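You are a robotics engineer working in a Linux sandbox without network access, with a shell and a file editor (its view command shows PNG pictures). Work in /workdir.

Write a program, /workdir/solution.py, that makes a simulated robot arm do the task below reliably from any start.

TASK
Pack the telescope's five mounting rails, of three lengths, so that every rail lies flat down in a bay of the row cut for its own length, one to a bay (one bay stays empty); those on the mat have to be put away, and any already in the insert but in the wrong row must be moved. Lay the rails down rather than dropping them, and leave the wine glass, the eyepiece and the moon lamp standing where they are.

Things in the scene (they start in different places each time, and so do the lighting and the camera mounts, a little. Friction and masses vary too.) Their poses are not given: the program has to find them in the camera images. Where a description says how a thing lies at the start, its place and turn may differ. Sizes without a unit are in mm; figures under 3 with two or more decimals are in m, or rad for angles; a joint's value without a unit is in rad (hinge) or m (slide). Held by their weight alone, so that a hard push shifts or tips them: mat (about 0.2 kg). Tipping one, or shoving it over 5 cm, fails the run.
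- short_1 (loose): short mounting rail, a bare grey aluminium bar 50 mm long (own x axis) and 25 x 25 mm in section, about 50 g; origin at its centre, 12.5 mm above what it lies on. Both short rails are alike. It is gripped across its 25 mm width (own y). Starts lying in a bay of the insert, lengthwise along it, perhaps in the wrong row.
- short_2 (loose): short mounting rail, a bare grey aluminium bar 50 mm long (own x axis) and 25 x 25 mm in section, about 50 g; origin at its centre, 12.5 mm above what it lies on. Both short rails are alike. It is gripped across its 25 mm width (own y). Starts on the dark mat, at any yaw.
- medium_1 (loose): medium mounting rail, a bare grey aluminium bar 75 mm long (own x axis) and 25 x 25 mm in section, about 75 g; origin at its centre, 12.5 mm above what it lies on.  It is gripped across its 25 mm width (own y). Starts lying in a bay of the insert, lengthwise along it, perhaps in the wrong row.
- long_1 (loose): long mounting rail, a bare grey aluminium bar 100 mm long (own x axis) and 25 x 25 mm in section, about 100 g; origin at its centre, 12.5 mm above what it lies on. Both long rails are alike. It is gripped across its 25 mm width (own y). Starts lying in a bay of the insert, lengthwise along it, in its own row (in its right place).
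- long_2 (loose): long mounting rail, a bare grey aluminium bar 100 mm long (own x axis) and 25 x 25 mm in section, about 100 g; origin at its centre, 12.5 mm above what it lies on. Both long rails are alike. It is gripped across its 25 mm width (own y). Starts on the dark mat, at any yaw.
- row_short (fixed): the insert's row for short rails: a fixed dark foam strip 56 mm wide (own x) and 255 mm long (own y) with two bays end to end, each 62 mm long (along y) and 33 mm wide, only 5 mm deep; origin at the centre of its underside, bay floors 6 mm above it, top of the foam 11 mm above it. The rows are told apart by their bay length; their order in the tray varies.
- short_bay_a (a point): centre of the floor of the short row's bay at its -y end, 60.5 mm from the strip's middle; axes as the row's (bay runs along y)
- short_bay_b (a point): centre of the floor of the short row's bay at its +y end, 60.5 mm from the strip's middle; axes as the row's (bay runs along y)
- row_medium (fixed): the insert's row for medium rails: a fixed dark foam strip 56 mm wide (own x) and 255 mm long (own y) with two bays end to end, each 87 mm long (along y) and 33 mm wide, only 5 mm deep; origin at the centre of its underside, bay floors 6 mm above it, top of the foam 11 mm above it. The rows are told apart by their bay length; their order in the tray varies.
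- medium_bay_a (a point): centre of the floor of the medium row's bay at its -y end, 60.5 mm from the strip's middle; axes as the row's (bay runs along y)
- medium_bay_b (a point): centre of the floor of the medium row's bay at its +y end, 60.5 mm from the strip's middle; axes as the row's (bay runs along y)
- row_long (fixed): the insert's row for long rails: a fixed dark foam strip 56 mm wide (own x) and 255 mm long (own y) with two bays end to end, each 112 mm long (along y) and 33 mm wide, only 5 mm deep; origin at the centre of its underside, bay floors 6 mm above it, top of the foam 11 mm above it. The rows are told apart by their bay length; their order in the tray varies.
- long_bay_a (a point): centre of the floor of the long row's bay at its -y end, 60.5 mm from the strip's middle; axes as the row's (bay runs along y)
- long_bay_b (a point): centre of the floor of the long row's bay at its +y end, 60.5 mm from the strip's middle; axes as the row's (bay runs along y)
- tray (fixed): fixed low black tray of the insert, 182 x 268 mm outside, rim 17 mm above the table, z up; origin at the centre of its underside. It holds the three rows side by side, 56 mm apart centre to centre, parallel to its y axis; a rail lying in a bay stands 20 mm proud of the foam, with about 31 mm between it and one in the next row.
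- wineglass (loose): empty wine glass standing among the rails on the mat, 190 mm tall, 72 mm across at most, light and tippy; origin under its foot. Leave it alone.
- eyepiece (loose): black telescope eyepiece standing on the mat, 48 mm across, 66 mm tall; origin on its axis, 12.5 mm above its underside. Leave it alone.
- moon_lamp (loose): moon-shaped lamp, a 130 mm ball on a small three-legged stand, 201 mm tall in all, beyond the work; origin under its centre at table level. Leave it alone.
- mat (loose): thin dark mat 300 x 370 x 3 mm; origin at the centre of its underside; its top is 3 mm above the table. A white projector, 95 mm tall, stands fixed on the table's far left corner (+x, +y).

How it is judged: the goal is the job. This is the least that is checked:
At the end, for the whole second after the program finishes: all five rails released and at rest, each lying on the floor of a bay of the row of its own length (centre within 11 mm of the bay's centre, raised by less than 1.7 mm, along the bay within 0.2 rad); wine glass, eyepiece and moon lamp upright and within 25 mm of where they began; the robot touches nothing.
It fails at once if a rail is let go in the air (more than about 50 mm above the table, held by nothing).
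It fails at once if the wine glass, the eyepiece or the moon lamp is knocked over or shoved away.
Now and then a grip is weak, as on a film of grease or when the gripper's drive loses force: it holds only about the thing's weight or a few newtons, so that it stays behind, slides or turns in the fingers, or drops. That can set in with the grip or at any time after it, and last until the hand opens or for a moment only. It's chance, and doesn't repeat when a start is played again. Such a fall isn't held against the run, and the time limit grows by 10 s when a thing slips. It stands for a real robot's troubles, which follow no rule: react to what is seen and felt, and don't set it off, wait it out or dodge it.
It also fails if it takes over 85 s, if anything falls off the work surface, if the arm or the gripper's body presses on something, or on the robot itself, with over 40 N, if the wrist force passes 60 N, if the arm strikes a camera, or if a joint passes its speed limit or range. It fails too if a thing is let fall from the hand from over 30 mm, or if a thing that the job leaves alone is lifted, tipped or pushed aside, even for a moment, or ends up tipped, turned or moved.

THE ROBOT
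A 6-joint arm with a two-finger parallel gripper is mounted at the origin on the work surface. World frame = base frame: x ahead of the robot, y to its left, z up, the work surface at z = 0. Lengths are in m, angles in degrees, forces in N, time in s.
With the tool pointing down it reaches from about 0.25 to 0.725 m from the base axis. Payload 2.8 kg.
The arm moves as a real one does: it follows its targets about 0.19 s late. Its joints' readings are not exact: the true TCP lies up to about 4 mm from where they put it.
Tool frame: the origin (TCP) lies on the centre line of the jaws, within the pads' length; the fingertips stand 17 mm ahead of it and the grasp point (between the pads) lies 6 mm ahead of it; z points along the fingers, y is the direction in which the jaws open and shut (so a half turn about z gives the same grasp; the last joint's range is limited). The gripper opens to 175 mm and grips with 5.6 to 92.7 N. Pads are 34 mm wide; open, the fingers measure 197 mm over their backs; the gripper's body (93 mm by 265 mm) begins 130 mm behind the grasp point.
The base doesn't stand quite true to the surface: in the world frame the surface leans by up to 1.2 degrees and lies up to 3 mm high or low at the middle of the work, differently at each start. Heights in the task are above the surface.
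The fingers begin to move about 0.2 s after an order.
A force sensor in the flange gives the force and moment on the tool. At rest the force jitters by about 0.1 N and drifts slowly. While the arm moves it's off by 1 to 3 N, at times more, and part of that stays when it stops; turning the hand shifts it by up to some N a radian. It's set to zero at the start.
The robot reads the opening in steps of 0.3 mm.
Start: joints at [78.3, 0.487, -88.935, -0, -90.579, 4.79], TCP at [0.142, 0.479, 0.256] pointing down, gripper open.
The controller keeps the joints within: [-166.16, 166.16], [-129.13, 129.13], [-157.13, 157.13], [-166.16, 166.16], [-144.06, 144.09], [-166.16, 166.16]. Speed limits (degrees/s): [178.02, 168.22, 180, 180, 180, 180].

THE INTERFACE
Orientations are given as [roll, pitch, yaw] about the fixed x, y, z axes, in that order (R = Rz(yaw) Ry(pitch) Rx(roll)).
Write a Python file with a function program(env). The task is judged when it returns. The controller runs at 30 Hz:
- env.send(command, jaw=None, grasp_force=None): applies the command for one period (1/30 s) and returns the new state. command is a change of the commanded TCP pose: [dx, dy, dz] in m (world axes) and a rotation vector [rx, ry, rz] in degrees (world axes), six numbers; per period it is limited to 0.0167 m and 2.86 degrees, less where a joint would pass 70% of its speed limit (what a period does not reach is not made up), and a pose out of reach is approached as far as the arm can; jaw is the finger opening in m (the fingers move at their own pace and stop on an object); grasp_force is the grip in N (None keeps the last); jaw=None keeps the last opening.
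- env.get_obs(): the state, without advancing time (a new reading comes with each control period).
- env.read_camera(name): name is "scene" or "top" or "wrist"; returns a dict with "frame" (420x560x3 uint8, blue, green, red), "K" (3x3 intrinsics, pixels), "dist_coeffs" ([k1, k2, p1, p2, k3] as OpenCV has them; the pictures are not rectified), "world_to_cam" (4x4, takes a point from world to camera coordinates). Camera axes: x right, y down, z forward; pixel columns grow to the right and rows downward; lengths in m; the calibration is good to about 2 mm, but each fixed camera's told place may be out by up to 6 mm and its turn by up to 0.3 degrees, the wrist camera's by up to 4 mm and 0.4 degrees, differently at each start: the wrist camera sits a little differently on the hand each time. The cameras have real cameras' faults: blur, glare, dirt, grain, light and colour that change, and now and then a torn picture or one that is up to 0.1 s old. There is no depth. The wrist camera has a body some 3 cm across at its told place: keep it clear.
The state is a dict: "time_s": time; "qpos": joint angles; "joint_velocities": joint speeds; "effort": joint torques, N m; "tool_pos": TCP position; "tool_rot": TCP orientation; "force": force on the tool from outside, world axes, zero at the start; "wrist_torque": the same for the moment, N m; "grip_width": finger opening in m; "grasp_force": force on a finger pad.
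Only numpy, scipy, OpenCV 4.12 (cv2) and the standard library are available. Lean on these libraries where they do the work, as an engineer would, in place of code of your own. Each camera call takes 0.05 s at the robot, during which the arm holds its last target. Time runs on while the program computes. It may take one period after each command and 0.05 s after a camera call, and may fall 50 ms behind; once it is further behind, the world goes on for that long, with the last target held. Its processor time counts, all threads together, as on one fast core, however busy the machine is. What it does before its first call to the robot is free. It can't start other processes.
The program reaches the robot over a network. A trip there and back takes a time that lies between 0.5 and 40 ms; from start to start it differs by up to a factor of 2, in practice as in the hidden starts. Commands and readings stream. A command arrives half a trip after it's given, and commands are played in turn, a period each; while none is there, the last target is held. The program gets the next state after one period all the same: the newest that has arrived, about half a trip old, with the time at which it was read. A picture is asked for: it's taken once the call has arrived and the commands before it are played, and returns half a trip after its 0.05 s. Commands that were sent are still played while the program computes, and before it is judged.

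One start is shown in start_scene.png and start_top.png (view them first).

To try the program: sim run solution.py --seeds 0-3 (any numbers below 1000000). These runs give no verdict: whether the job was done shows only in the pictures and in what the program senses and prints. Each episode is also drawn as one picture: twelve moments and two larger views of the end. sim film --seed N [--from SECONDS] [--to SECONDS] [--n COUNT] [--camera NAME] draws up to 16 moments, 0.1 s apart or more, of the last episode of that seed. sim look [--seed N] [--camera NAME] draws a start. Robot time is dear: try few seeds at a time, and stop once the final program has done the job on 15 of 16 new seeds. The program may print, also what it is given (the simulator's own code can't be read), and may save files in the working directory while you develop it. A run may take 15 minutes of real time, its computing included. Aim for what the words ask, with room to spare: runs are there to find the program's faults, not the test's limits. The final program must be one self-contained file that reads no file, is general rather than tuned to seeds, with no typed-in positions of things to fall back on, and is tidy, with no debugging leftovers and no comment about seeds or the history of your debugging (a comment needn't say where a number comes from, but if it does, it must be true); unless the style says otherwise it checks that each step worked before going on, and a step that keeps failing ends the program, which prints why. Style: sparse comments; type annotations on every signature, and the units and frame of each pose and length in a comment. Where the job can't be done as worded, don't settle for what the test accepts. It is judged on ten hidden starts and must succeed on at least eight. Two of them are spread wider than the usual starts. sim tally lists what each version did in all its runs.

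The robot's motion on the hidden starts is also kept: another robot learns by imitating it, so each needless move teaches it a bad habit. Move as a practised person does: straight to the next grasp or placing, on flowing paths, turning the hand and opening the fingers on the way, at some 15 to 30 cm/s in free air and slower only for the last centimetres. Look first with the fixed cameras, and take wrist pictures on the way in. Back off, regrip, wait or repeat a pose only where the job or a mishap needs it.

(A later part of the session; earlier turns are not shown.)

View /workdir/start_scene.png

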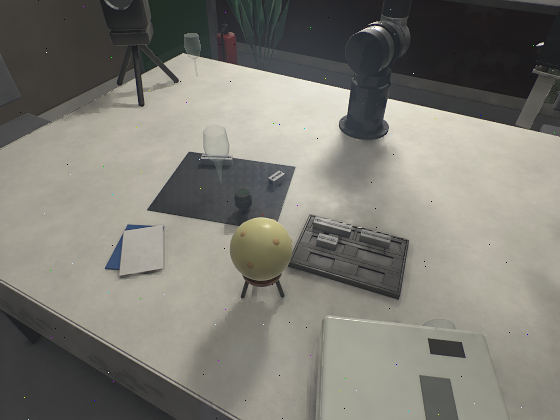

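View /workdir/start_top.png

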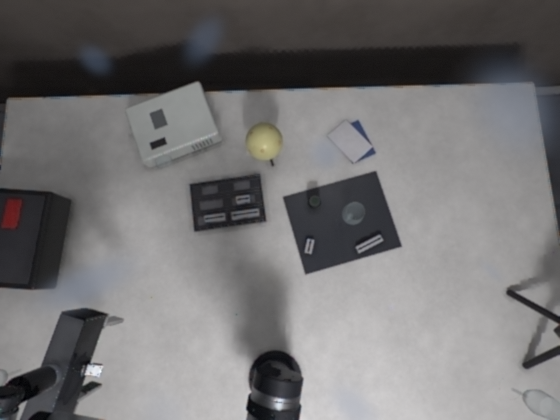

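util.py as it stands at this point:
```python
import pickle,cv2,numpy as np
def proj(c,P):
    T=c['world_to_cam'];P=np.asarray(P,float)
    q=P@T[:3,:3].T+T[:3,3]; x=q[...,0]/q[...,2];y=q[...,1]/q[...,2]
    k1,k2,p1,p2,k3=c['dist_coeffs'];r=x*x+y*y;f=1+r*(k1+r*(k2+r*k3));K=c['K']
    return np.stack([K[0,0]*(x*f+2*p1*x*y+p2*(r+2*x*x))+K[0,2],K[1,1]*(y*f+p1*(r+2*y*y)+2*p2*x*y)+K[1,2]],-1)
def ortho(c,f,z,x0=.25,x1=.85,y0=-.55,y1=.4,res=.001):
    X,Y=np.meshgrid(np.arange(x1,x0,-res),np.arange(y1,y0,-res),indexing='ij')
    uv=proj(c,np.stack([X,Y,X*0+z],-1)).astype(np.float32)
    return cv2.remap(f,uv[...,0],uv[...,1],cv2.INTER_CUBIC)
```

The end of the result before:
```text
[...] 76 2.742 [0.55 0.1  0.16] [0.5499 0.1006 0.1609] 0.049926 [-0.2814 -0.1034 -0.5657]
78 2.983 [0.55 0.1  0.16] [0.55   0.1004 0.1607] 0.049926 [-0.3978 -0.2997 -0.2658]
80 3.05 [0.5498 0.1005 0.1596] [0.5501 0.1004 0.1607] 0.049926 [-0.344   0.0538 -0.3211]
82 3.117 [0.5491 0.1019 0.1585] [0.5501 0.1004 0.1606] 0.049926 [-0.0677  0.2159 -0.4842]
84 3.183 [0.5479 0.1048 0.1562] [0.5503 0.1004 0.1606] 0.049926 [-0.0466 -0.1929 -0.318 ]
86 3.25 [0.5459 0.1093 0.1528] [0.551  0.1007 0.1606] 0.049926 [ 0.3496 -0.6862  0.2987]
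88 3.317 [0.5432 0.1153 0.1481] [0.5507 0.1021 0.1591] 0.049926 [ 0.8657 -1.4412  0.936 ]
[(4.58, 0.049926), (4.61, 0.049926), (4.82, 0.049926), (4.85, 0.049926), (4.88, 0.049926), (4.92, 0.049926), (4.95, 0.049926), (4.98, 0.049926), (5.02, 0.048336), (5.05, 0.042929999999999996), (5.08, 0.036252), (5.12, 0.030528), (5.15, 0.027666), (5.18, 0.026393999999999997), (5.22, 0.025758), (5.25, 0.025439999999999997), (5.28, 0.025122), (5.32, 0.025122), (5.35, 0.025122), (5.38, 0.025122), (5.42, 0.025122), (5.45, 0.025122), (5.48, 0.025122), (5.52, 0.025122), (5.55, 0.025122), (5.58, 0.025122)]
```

```bash
cd /workdir; cat > v2.py <<'E'
from util import *
from scipy.spatial.transform import Rotation as Ro
np.set_printoptions(precision=4,suppress=True,linewidth=160)
log,pics=pickle.load(open('ident.pkl','rb'))
f=pics[7][2]['wrist']['frame']
a=cv2.resize(f[0:320,130:490],None,fx=4,fy=4,interpolation=cv2.INTER_CUBIC)
cv2.imwrite('pics/z.png',(255*(a/200.)**.7).clip(0,255).astype(np.uint8))
ims=[]
for k in range(12):
    d=pickle.load(open(f'data/s{k}.pkl','rb'));o=d['obs']
    T=np.eye(4);T[:3,:3]=Ro.from_euler('xyz',o['tool_rot'],degrees=True).as_matrix();T[:3,3]=o['tool_pos']
    X=np.linalg.inv(T)@np.linalg.inv(d['wrist'][0]['world_to_cam'])
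    print(X[:3,3],Ro.from_matrix(X[:3,:3]).as_euler('xyz',degrees=True),d['wrist'][0]['K'][0])
    if k in(0,3,4,9):
        c=dict(d['wrist'][0]);c['world_to_cam']=np.linalg.inv(X)
        im=cv2.resize(c['frame'][190:330],None,fx=3.5,fy=3.5,interpolation=cv2.INTER_CUBIC)
        for s in(1,-1):
          for x in(.017,-.017):
            for y in(.0875,.0985):
              for z in(.017,-.03,-.08):
                u=(proj(c,[x,s*y,z])-[0,190]+.5)*3.5-.5
                cv2.circle(im,tuple(int(v) for v in u),2,(0,0,255),-1)
        for y in np.linspace(-.08,.08,9):
                u=(proj(c,[.0465,y,-.124])-[0,190]+.5)*3.5-.5
                cv2.circle(im,tuple(int(v) for v in u),2,(0,255,255),-1)
        ims.append(im)
cv2.imwrite('pics/z2.png',np.vstack(ims))
E
python3 v2.py
```

View /workdir/pics/z.png

View /workdir/pics/z2.png

```text
[ 0.0735  0.0016 -0.2249] [-11.9767   0.0049  90.0202] [342.4663   0.     279.5962]
[ 0.0735  0.0015 -0.2249] [-11.9769   0.005   90.0206] [342.4663   0.     279.5962]
[ 0.0735  0.0015 -0.2249] [-11.9764   0.0049  90.0202] [342.4663   0.     279.5962]
[ 0.0735  0.0015 -0.2249] [-11.9768   0.0047  90.0202] [342.4663   0.     279.5962]
[ 0.0735  0.0015 -0.2249] [-11.9773   0.0048  90.0201] [342.4663   0.     279.5962]
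[ 0.0735  0.0015 -0.2249] [-11.9769   0.0048  90.0203] [342.4663   0.     279.5962]
[ 0.0735  0.0016 -0.2249] [-11.977    0.0048  90.0202] [342.4663   0.     279.5962]
[ 0.0735  0.0015 -0.2249] [-11.9767   0.0049  90.0201] [342.4663   0.     279.5962]
[ 0.0735  0.0015 -0.2249] [-11.9772   0.0048  90.0203] [342.4663   0.     279.5962]
[ 0.0735  0.0015 -0.2249] [-11.977    0.0049  90.0201] [342.4663   0.     279.5962]
[ 0.0735  0.0015 -0.2249] [-11.9763   0.0049  90.0201] [342.4663   0.     279.5962]
[ 0.0735  0.0015 -0.2249] [-11.9767   0.005   90.0203] [342.4663   0.     279.5962]
```

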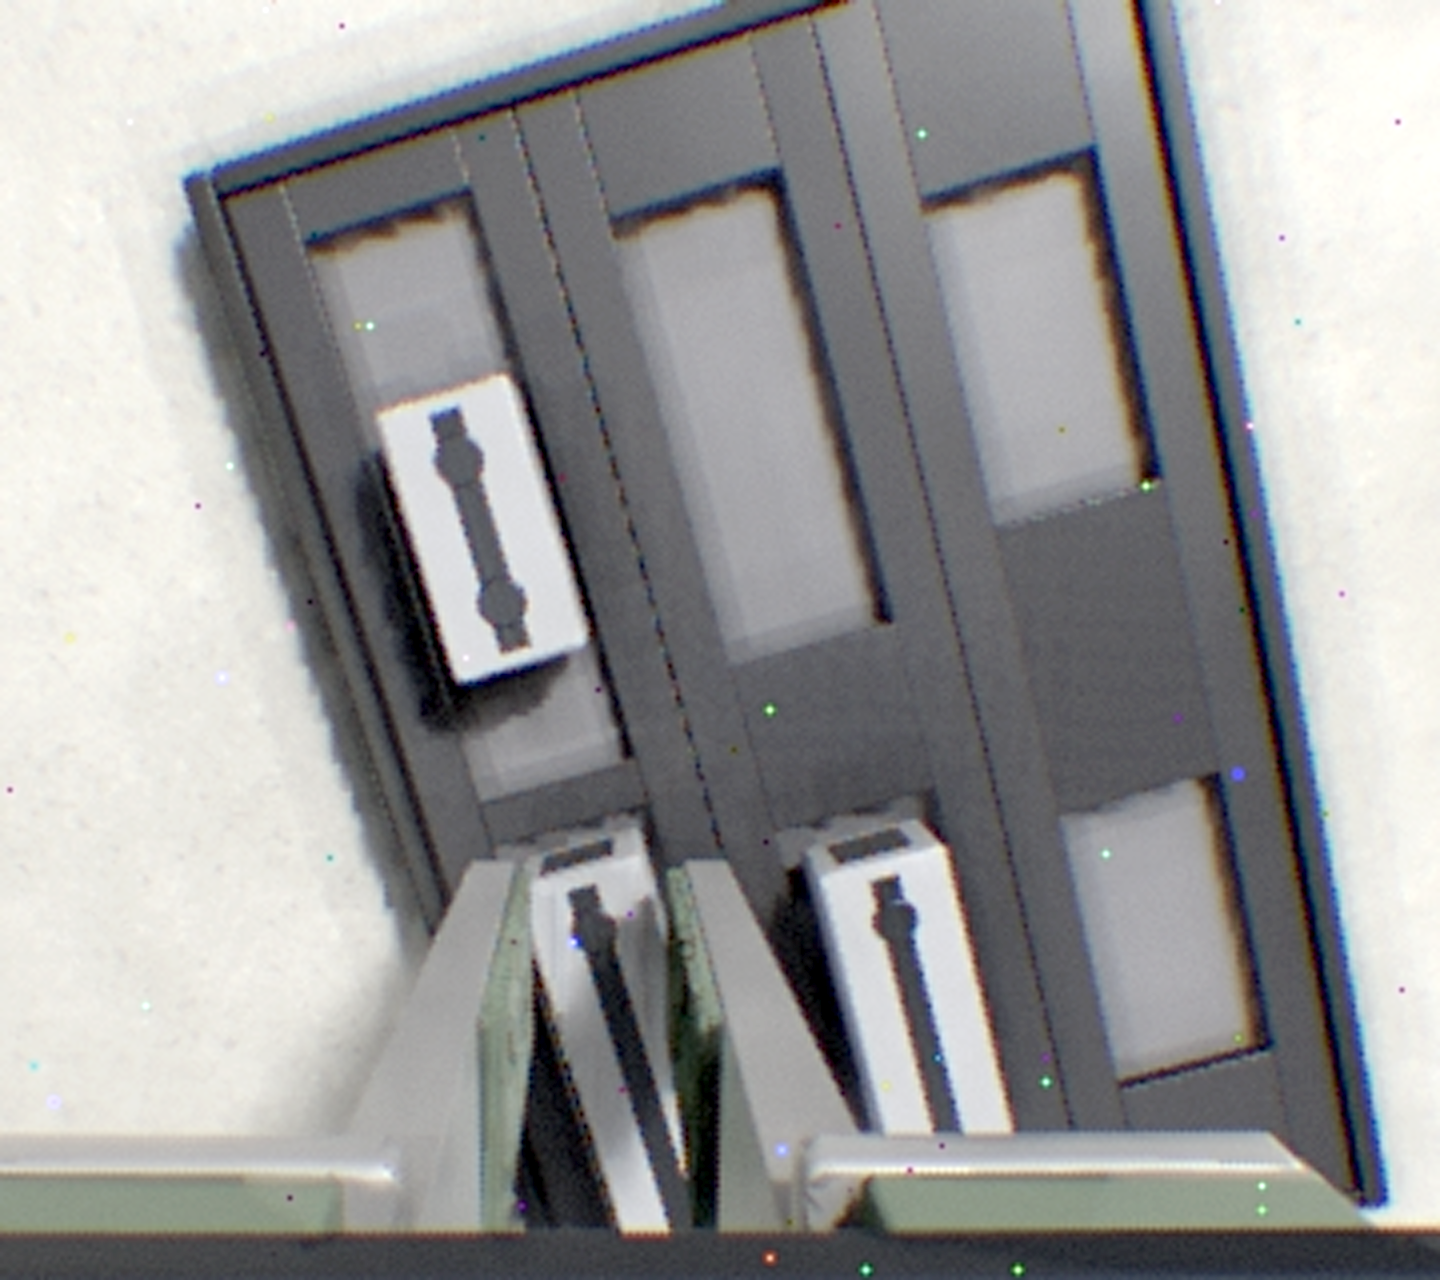

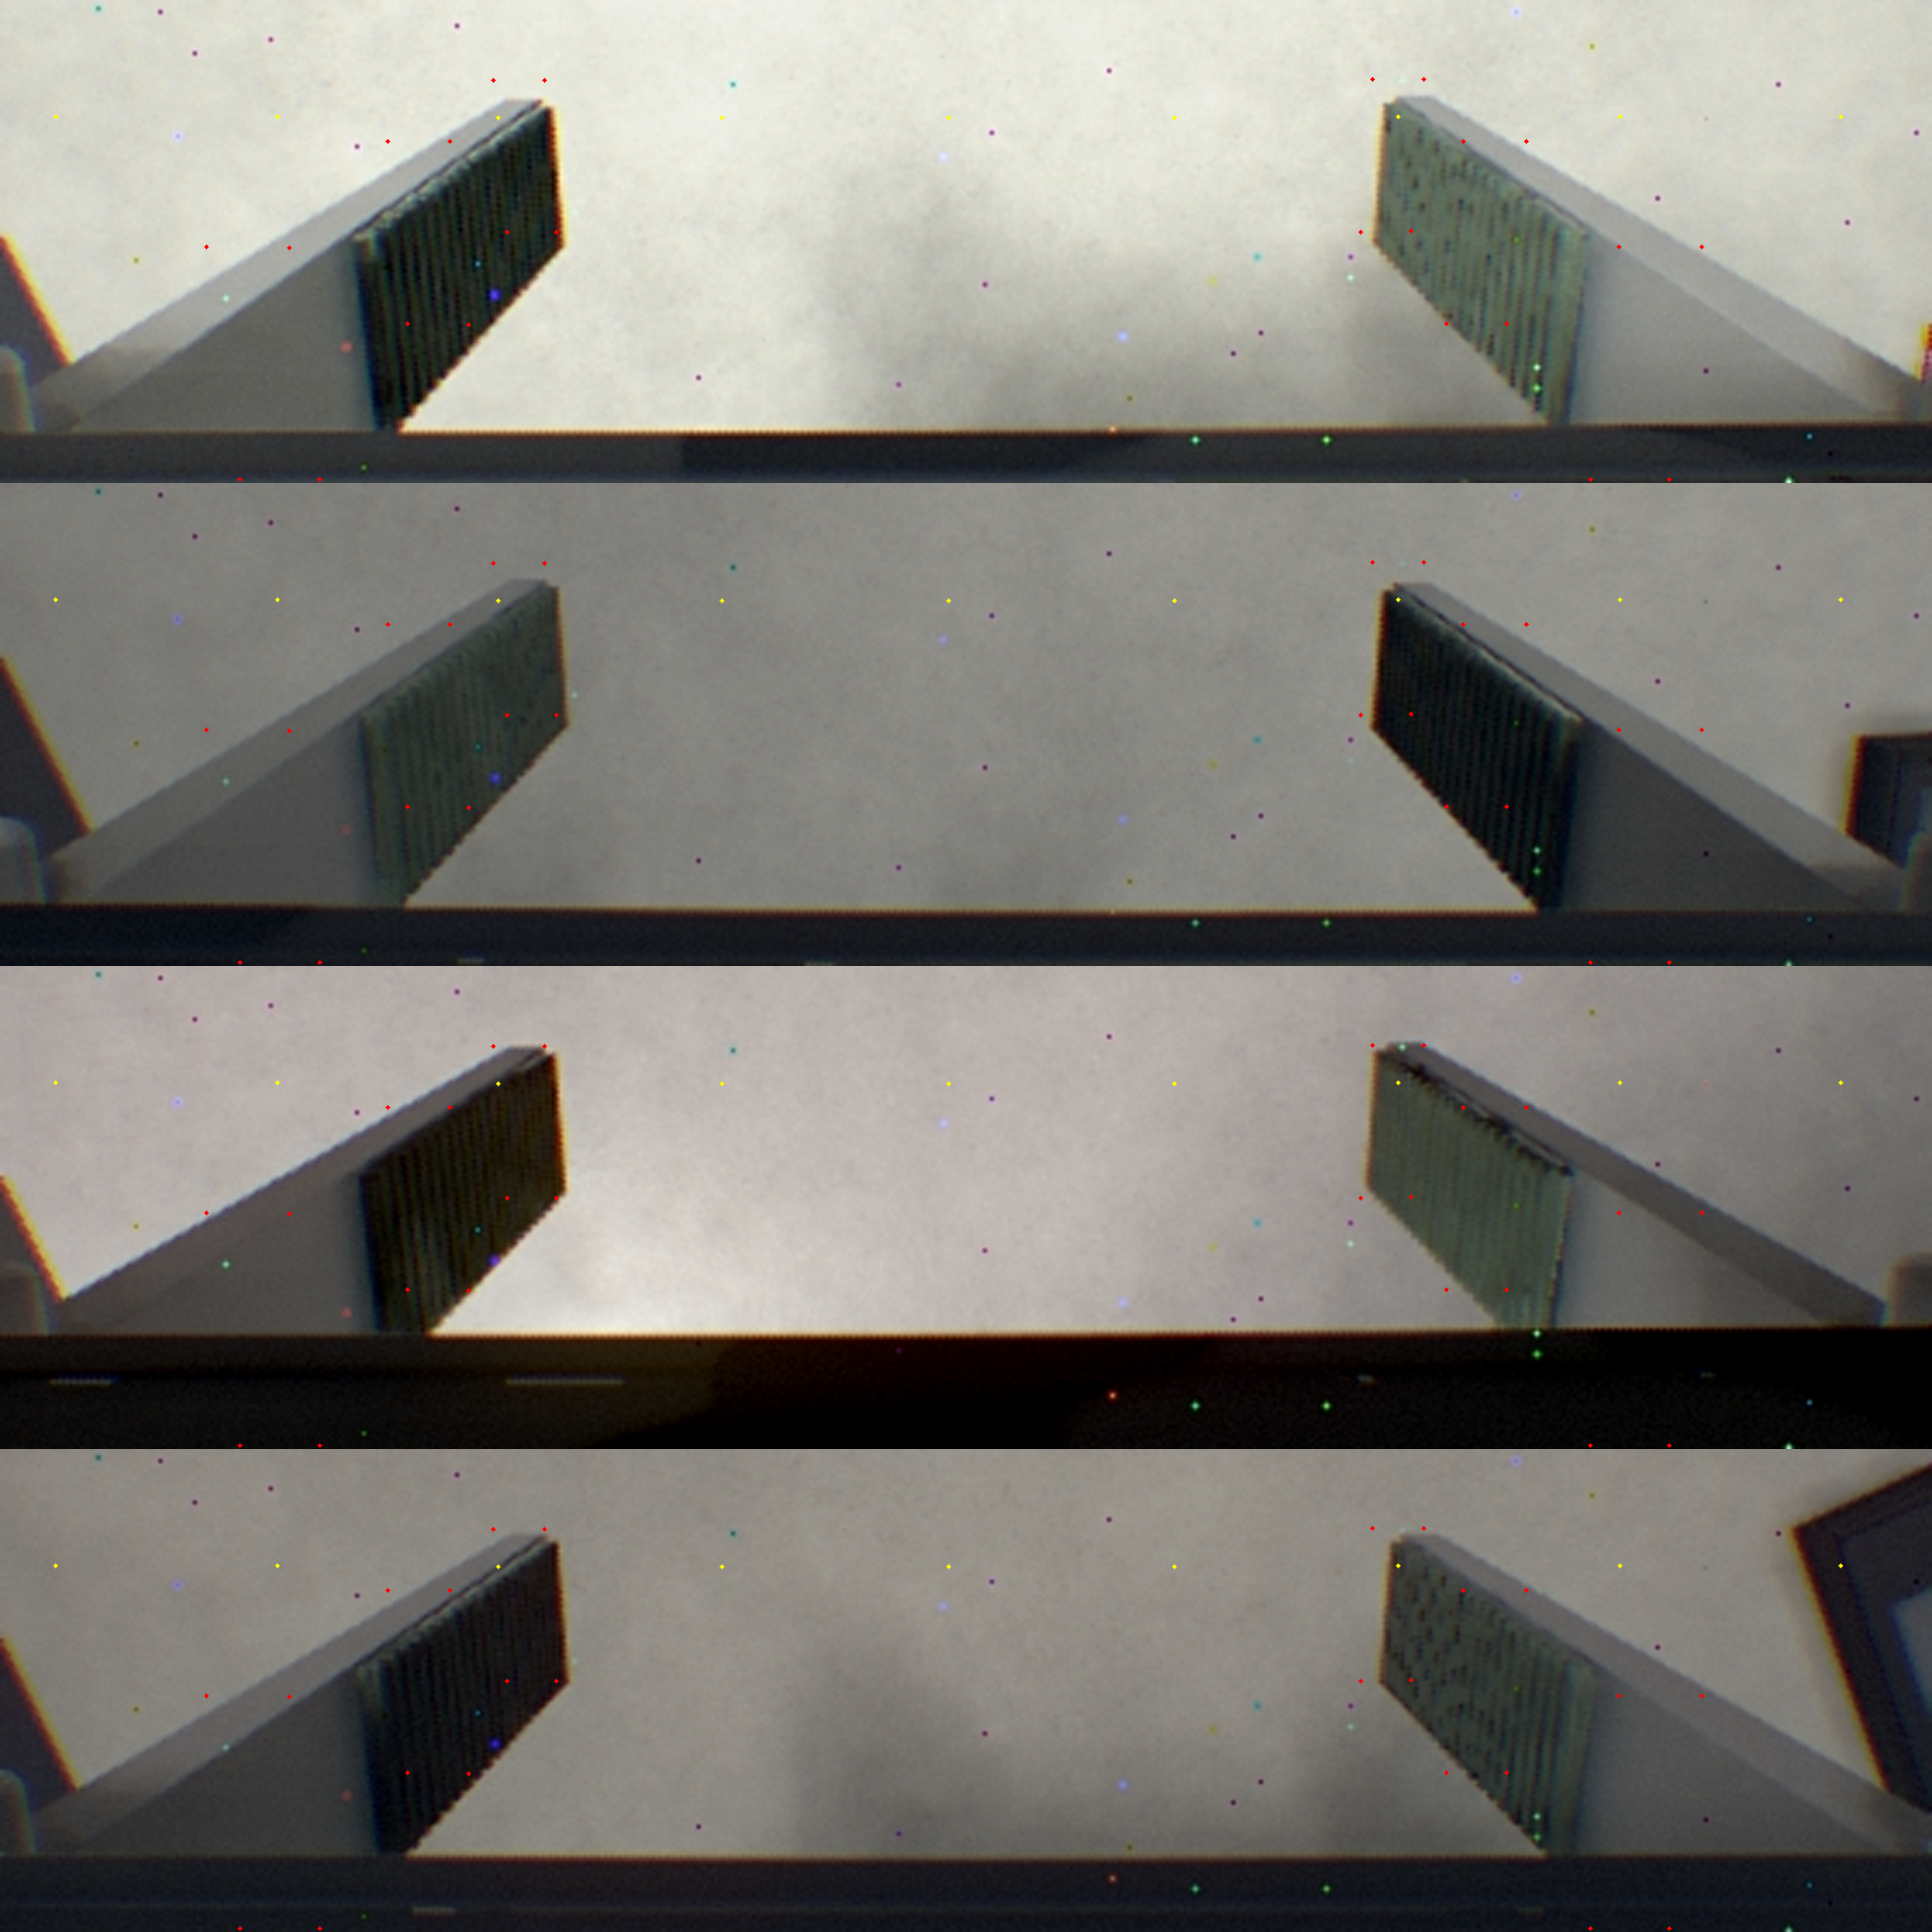

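```bash
cd /workdir; cat > v3.py <<'E'
from util import *
import itertools
from scipy.spatial.transform import Rotation as Ro
log,pics=pickle.load(open('ident.pkl','rb'))
def draw(im,c,R,p,lo,hi,col,org,s):
    V=np.array(list(itertools.product(*zip(lo,hi))));u=(proj(c,V@R.T+p)-org+.5)*s-.5
    for i in range(8):
        for b in(1,2,4):
            if not i&b: cv2.line(im,tuple(u[i].astype(int).tolist()),tuple(u[i|b].astype(int).tolist()),col,1,cv2.LINE_AA)
ims=[]
for k,cam in((3,'scene'),(8,'scene'),(9,'scene'),(10,'scene'),(11,'scene'),(12,'scene'),(8,'top'),(9,'top'),(10,'top')):
    n,i,c=pics[k];c=c[cam];o=log[i-1][0];R=Ro.from_euler('xyz',o['tool_rot'],degrees=True).as_matrix();p=o['tool_pos'];w=o['grip_width']/2
    org=proj(c,p-R[:,2]*.13).astype(int)-[80,80]
    f=cv2.copyMakeBorder(c['frame'],100,100,100,100,0)
    im=cv2.resize(f[org[1]+100:org[1]+260,org[0]+100:org[0]+260],None,fx=4,fy=4,interpolation=cv2.INTER_CUBIC)
    im=(255*(im/255.)**.6).astype(np.uint8)
    draw(im,c,R,p,(-.032,-.1325,-.25),(.032,.1325,-.14),(0,0,255),org,4)
    draw(im,c,R,p,(.0585,-.015,-.24),(.0885,.015,-.21),(0,255,0),org,4)
    for s in(1,-1):draw(im,c,R,p,(-.017,s*w,-.124),(.017,s*(w+.011),.017),(255,0,0),org,4)
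    ims.append(im)
cv2.imwrite('pics/z.png',np.vstack([np.hstack(ims[i:i+3]) for i in range(0,9,3)]))
E
python3 v3.py
```

View /workdir/pics/z.png

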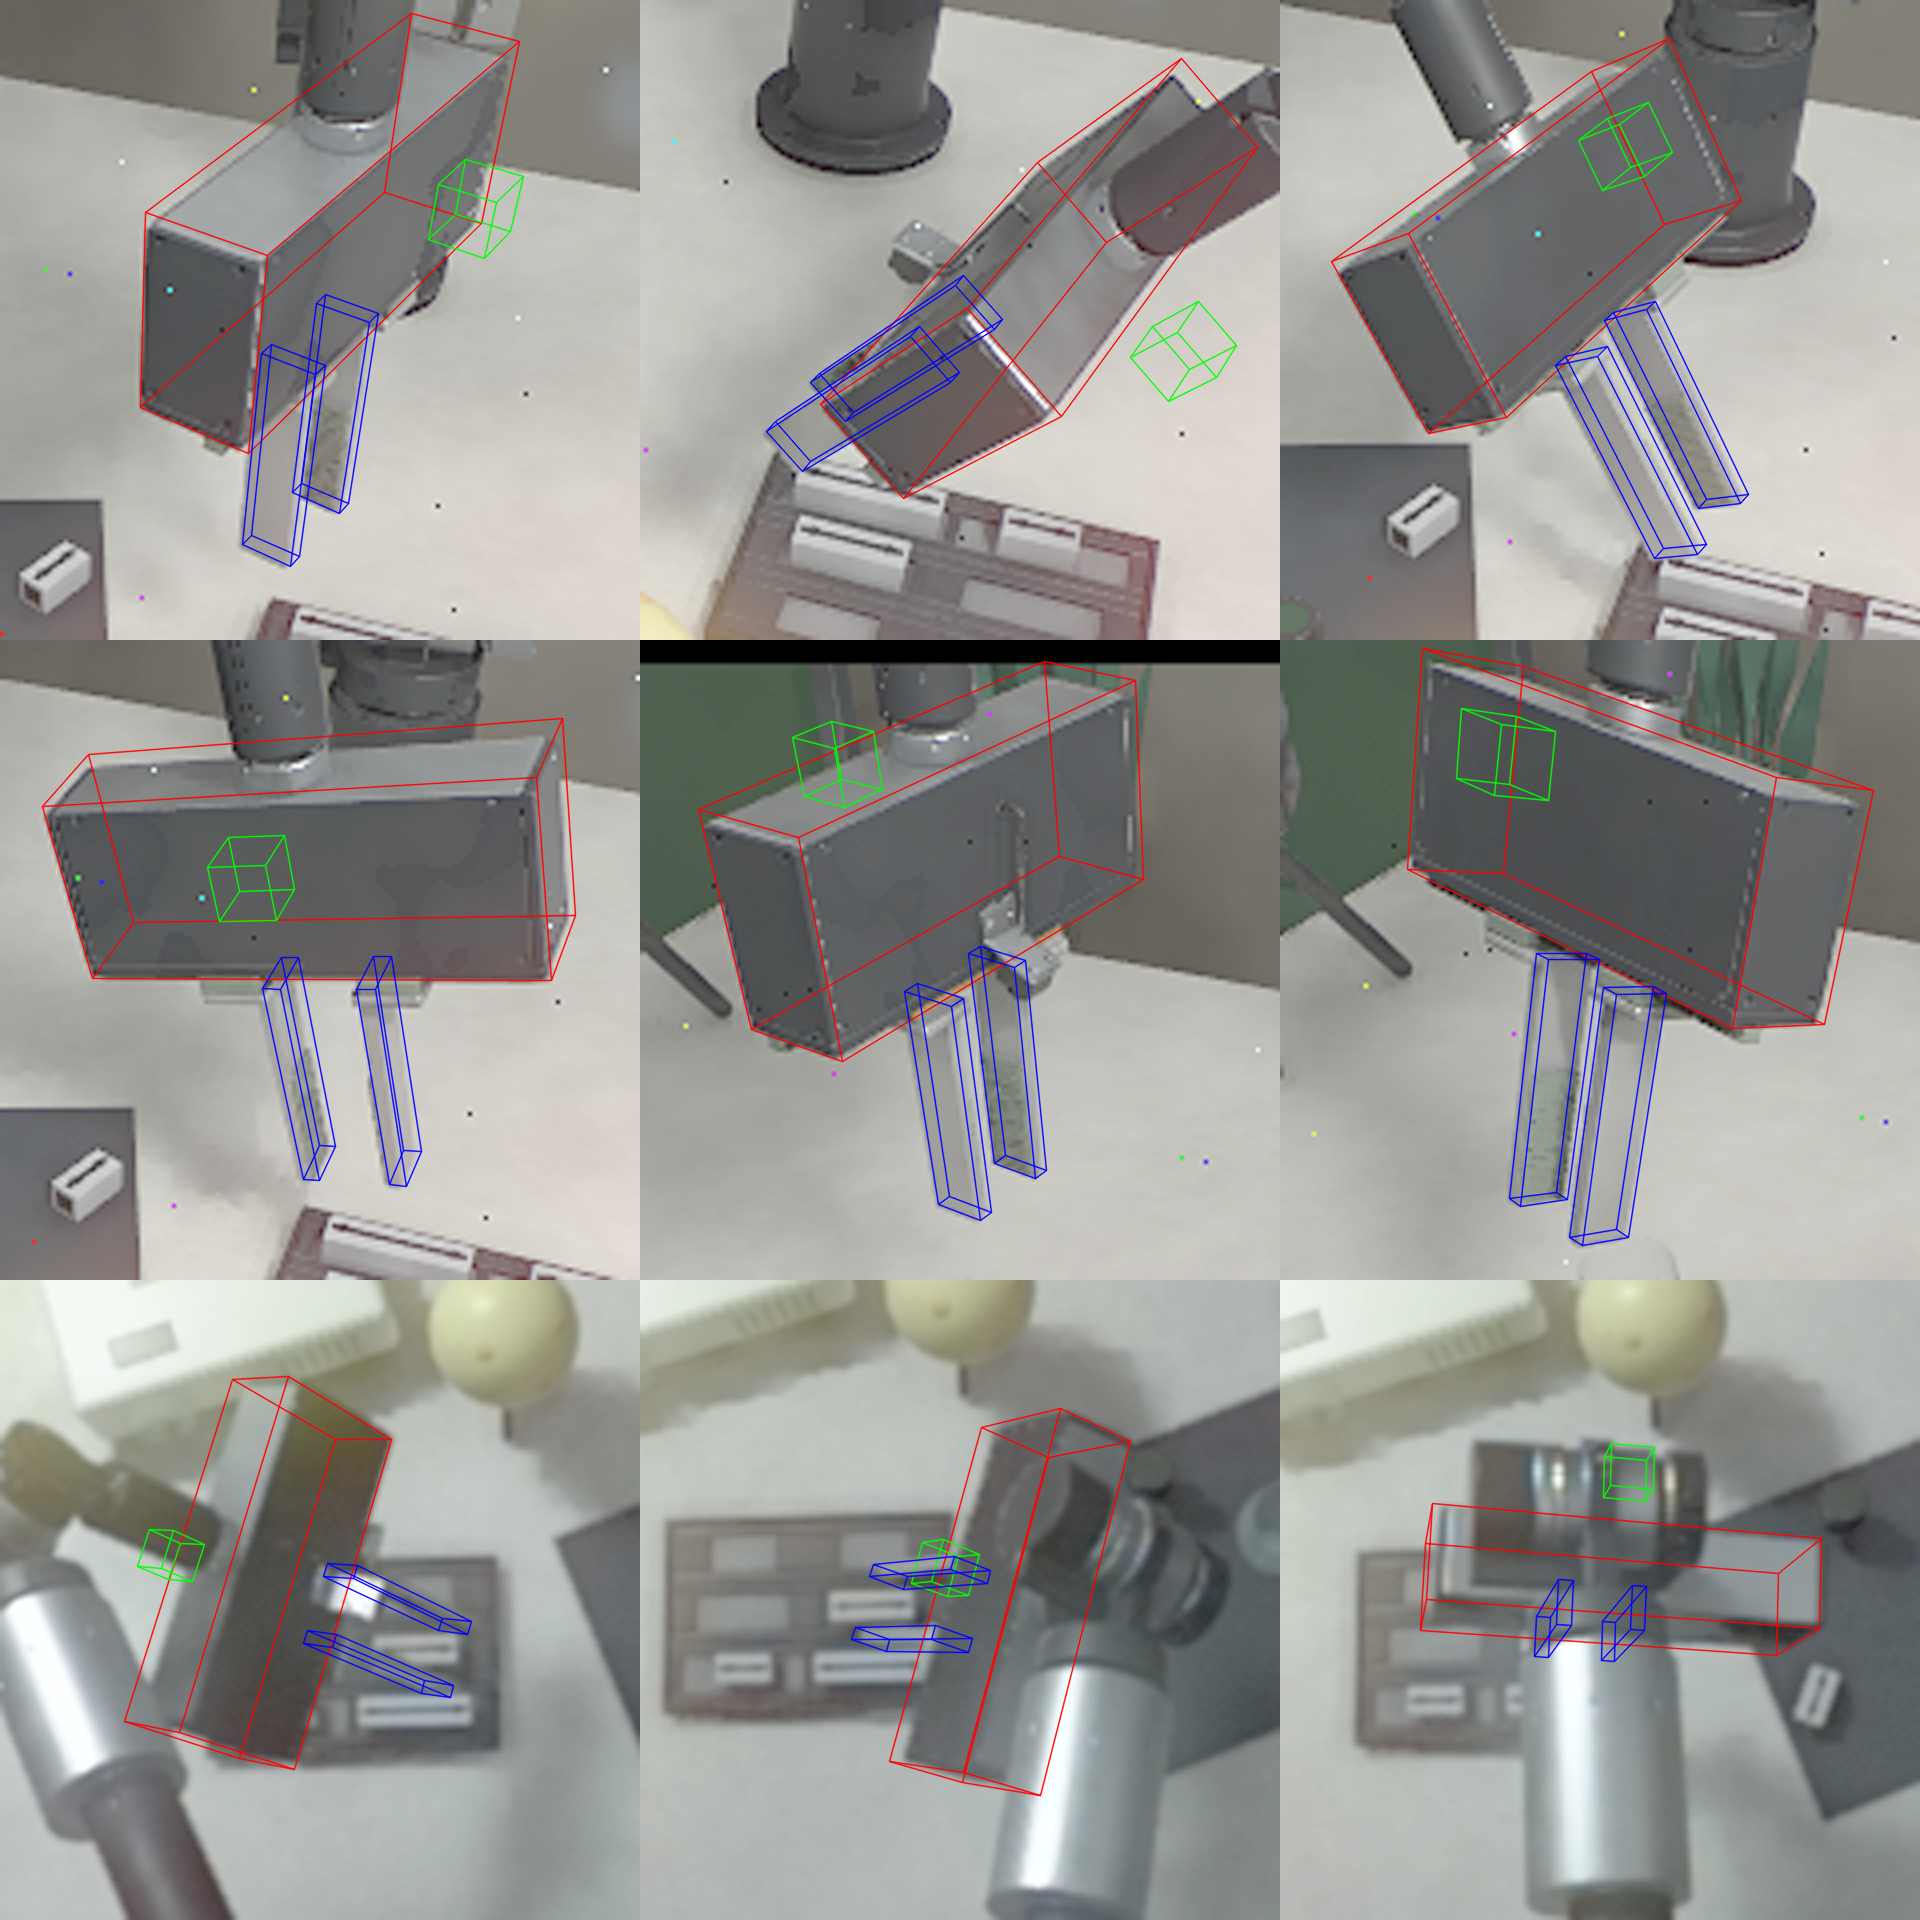

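```bash
cd /workdir; mkdir -p looks; time (for s in $(seq 100 159); do f=$(sim look --seed $s --camera top | awk '{print $2}'); mv $f looks/top_$s.png; done); ls looks | wc -l
cat > v4.py <<'E'
from util import *
E=[(838,430),(527,332),(502,150),(820,330),(575,280),(562,228),(530,182),(725,382),(520,395),(682,255),(618,232),(868,490)]
G=[(748,340),(670,212),(624,198),(722,236),(620,402),(693,305),(630,265),(653,270),(667,392),(752,354),(698,350),(763,412)]
ims=[]
for k in range(12):
    d=pickle.load(open(f'data/s{k}.pkl','rb'));C=np.linalg.inv(d['top'][0]['world_to_cam'])[:3,3];row=[]
    for (u,v),z,r in((E[k],.069,20),(G[k],.15,40)):
        p=np.array([.85-v/1e3,.4-u/1e3,.028]);p=C+(p-C)*(C[2]-z)/(C[2]-.028)
        for cam in('top','scene'):
            c=d[cam][0];f=np.median([x['frame'] for x in d[cam]],0).astype(np.uint8)
            q=proj(c,[p[0],p[1],z*.66]).astype(int);rr=r if cam=='scene' else 20
            im=cv2.resize(f[q[1]-rr:q[1]+rr,q[0]-rr:q[0]+rr],(240,240),interpolation=cv2.INTER_CUBIC)
            im=(255*(im/np.percentile(im,97))**.8).clip(0,255).astype(np.uint8)
            if cam=='scene':
              for zz in ([.003,.069] if z<.1 else [.003,.1,.13,.16,.193]):
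                cv2.circle(im,tuple(((proj(c,[p[0],p[1],zz])-q+rr+.5)*120/rr).astype(int).tolist()),2,(0,0,255),-1)
            row.append(im)
    ims.append(np.hstack(row))
cv2.imwrite('pics/z.png',np.vstack([np.hstack(ims[i:i+2]) for i in range(0,12,2)]))
E
python3 v4.py
```

View /workdir/pics/z.png

```text
60

real	1m30.086s
user	0m1.583s
sys	0m0.436s
```

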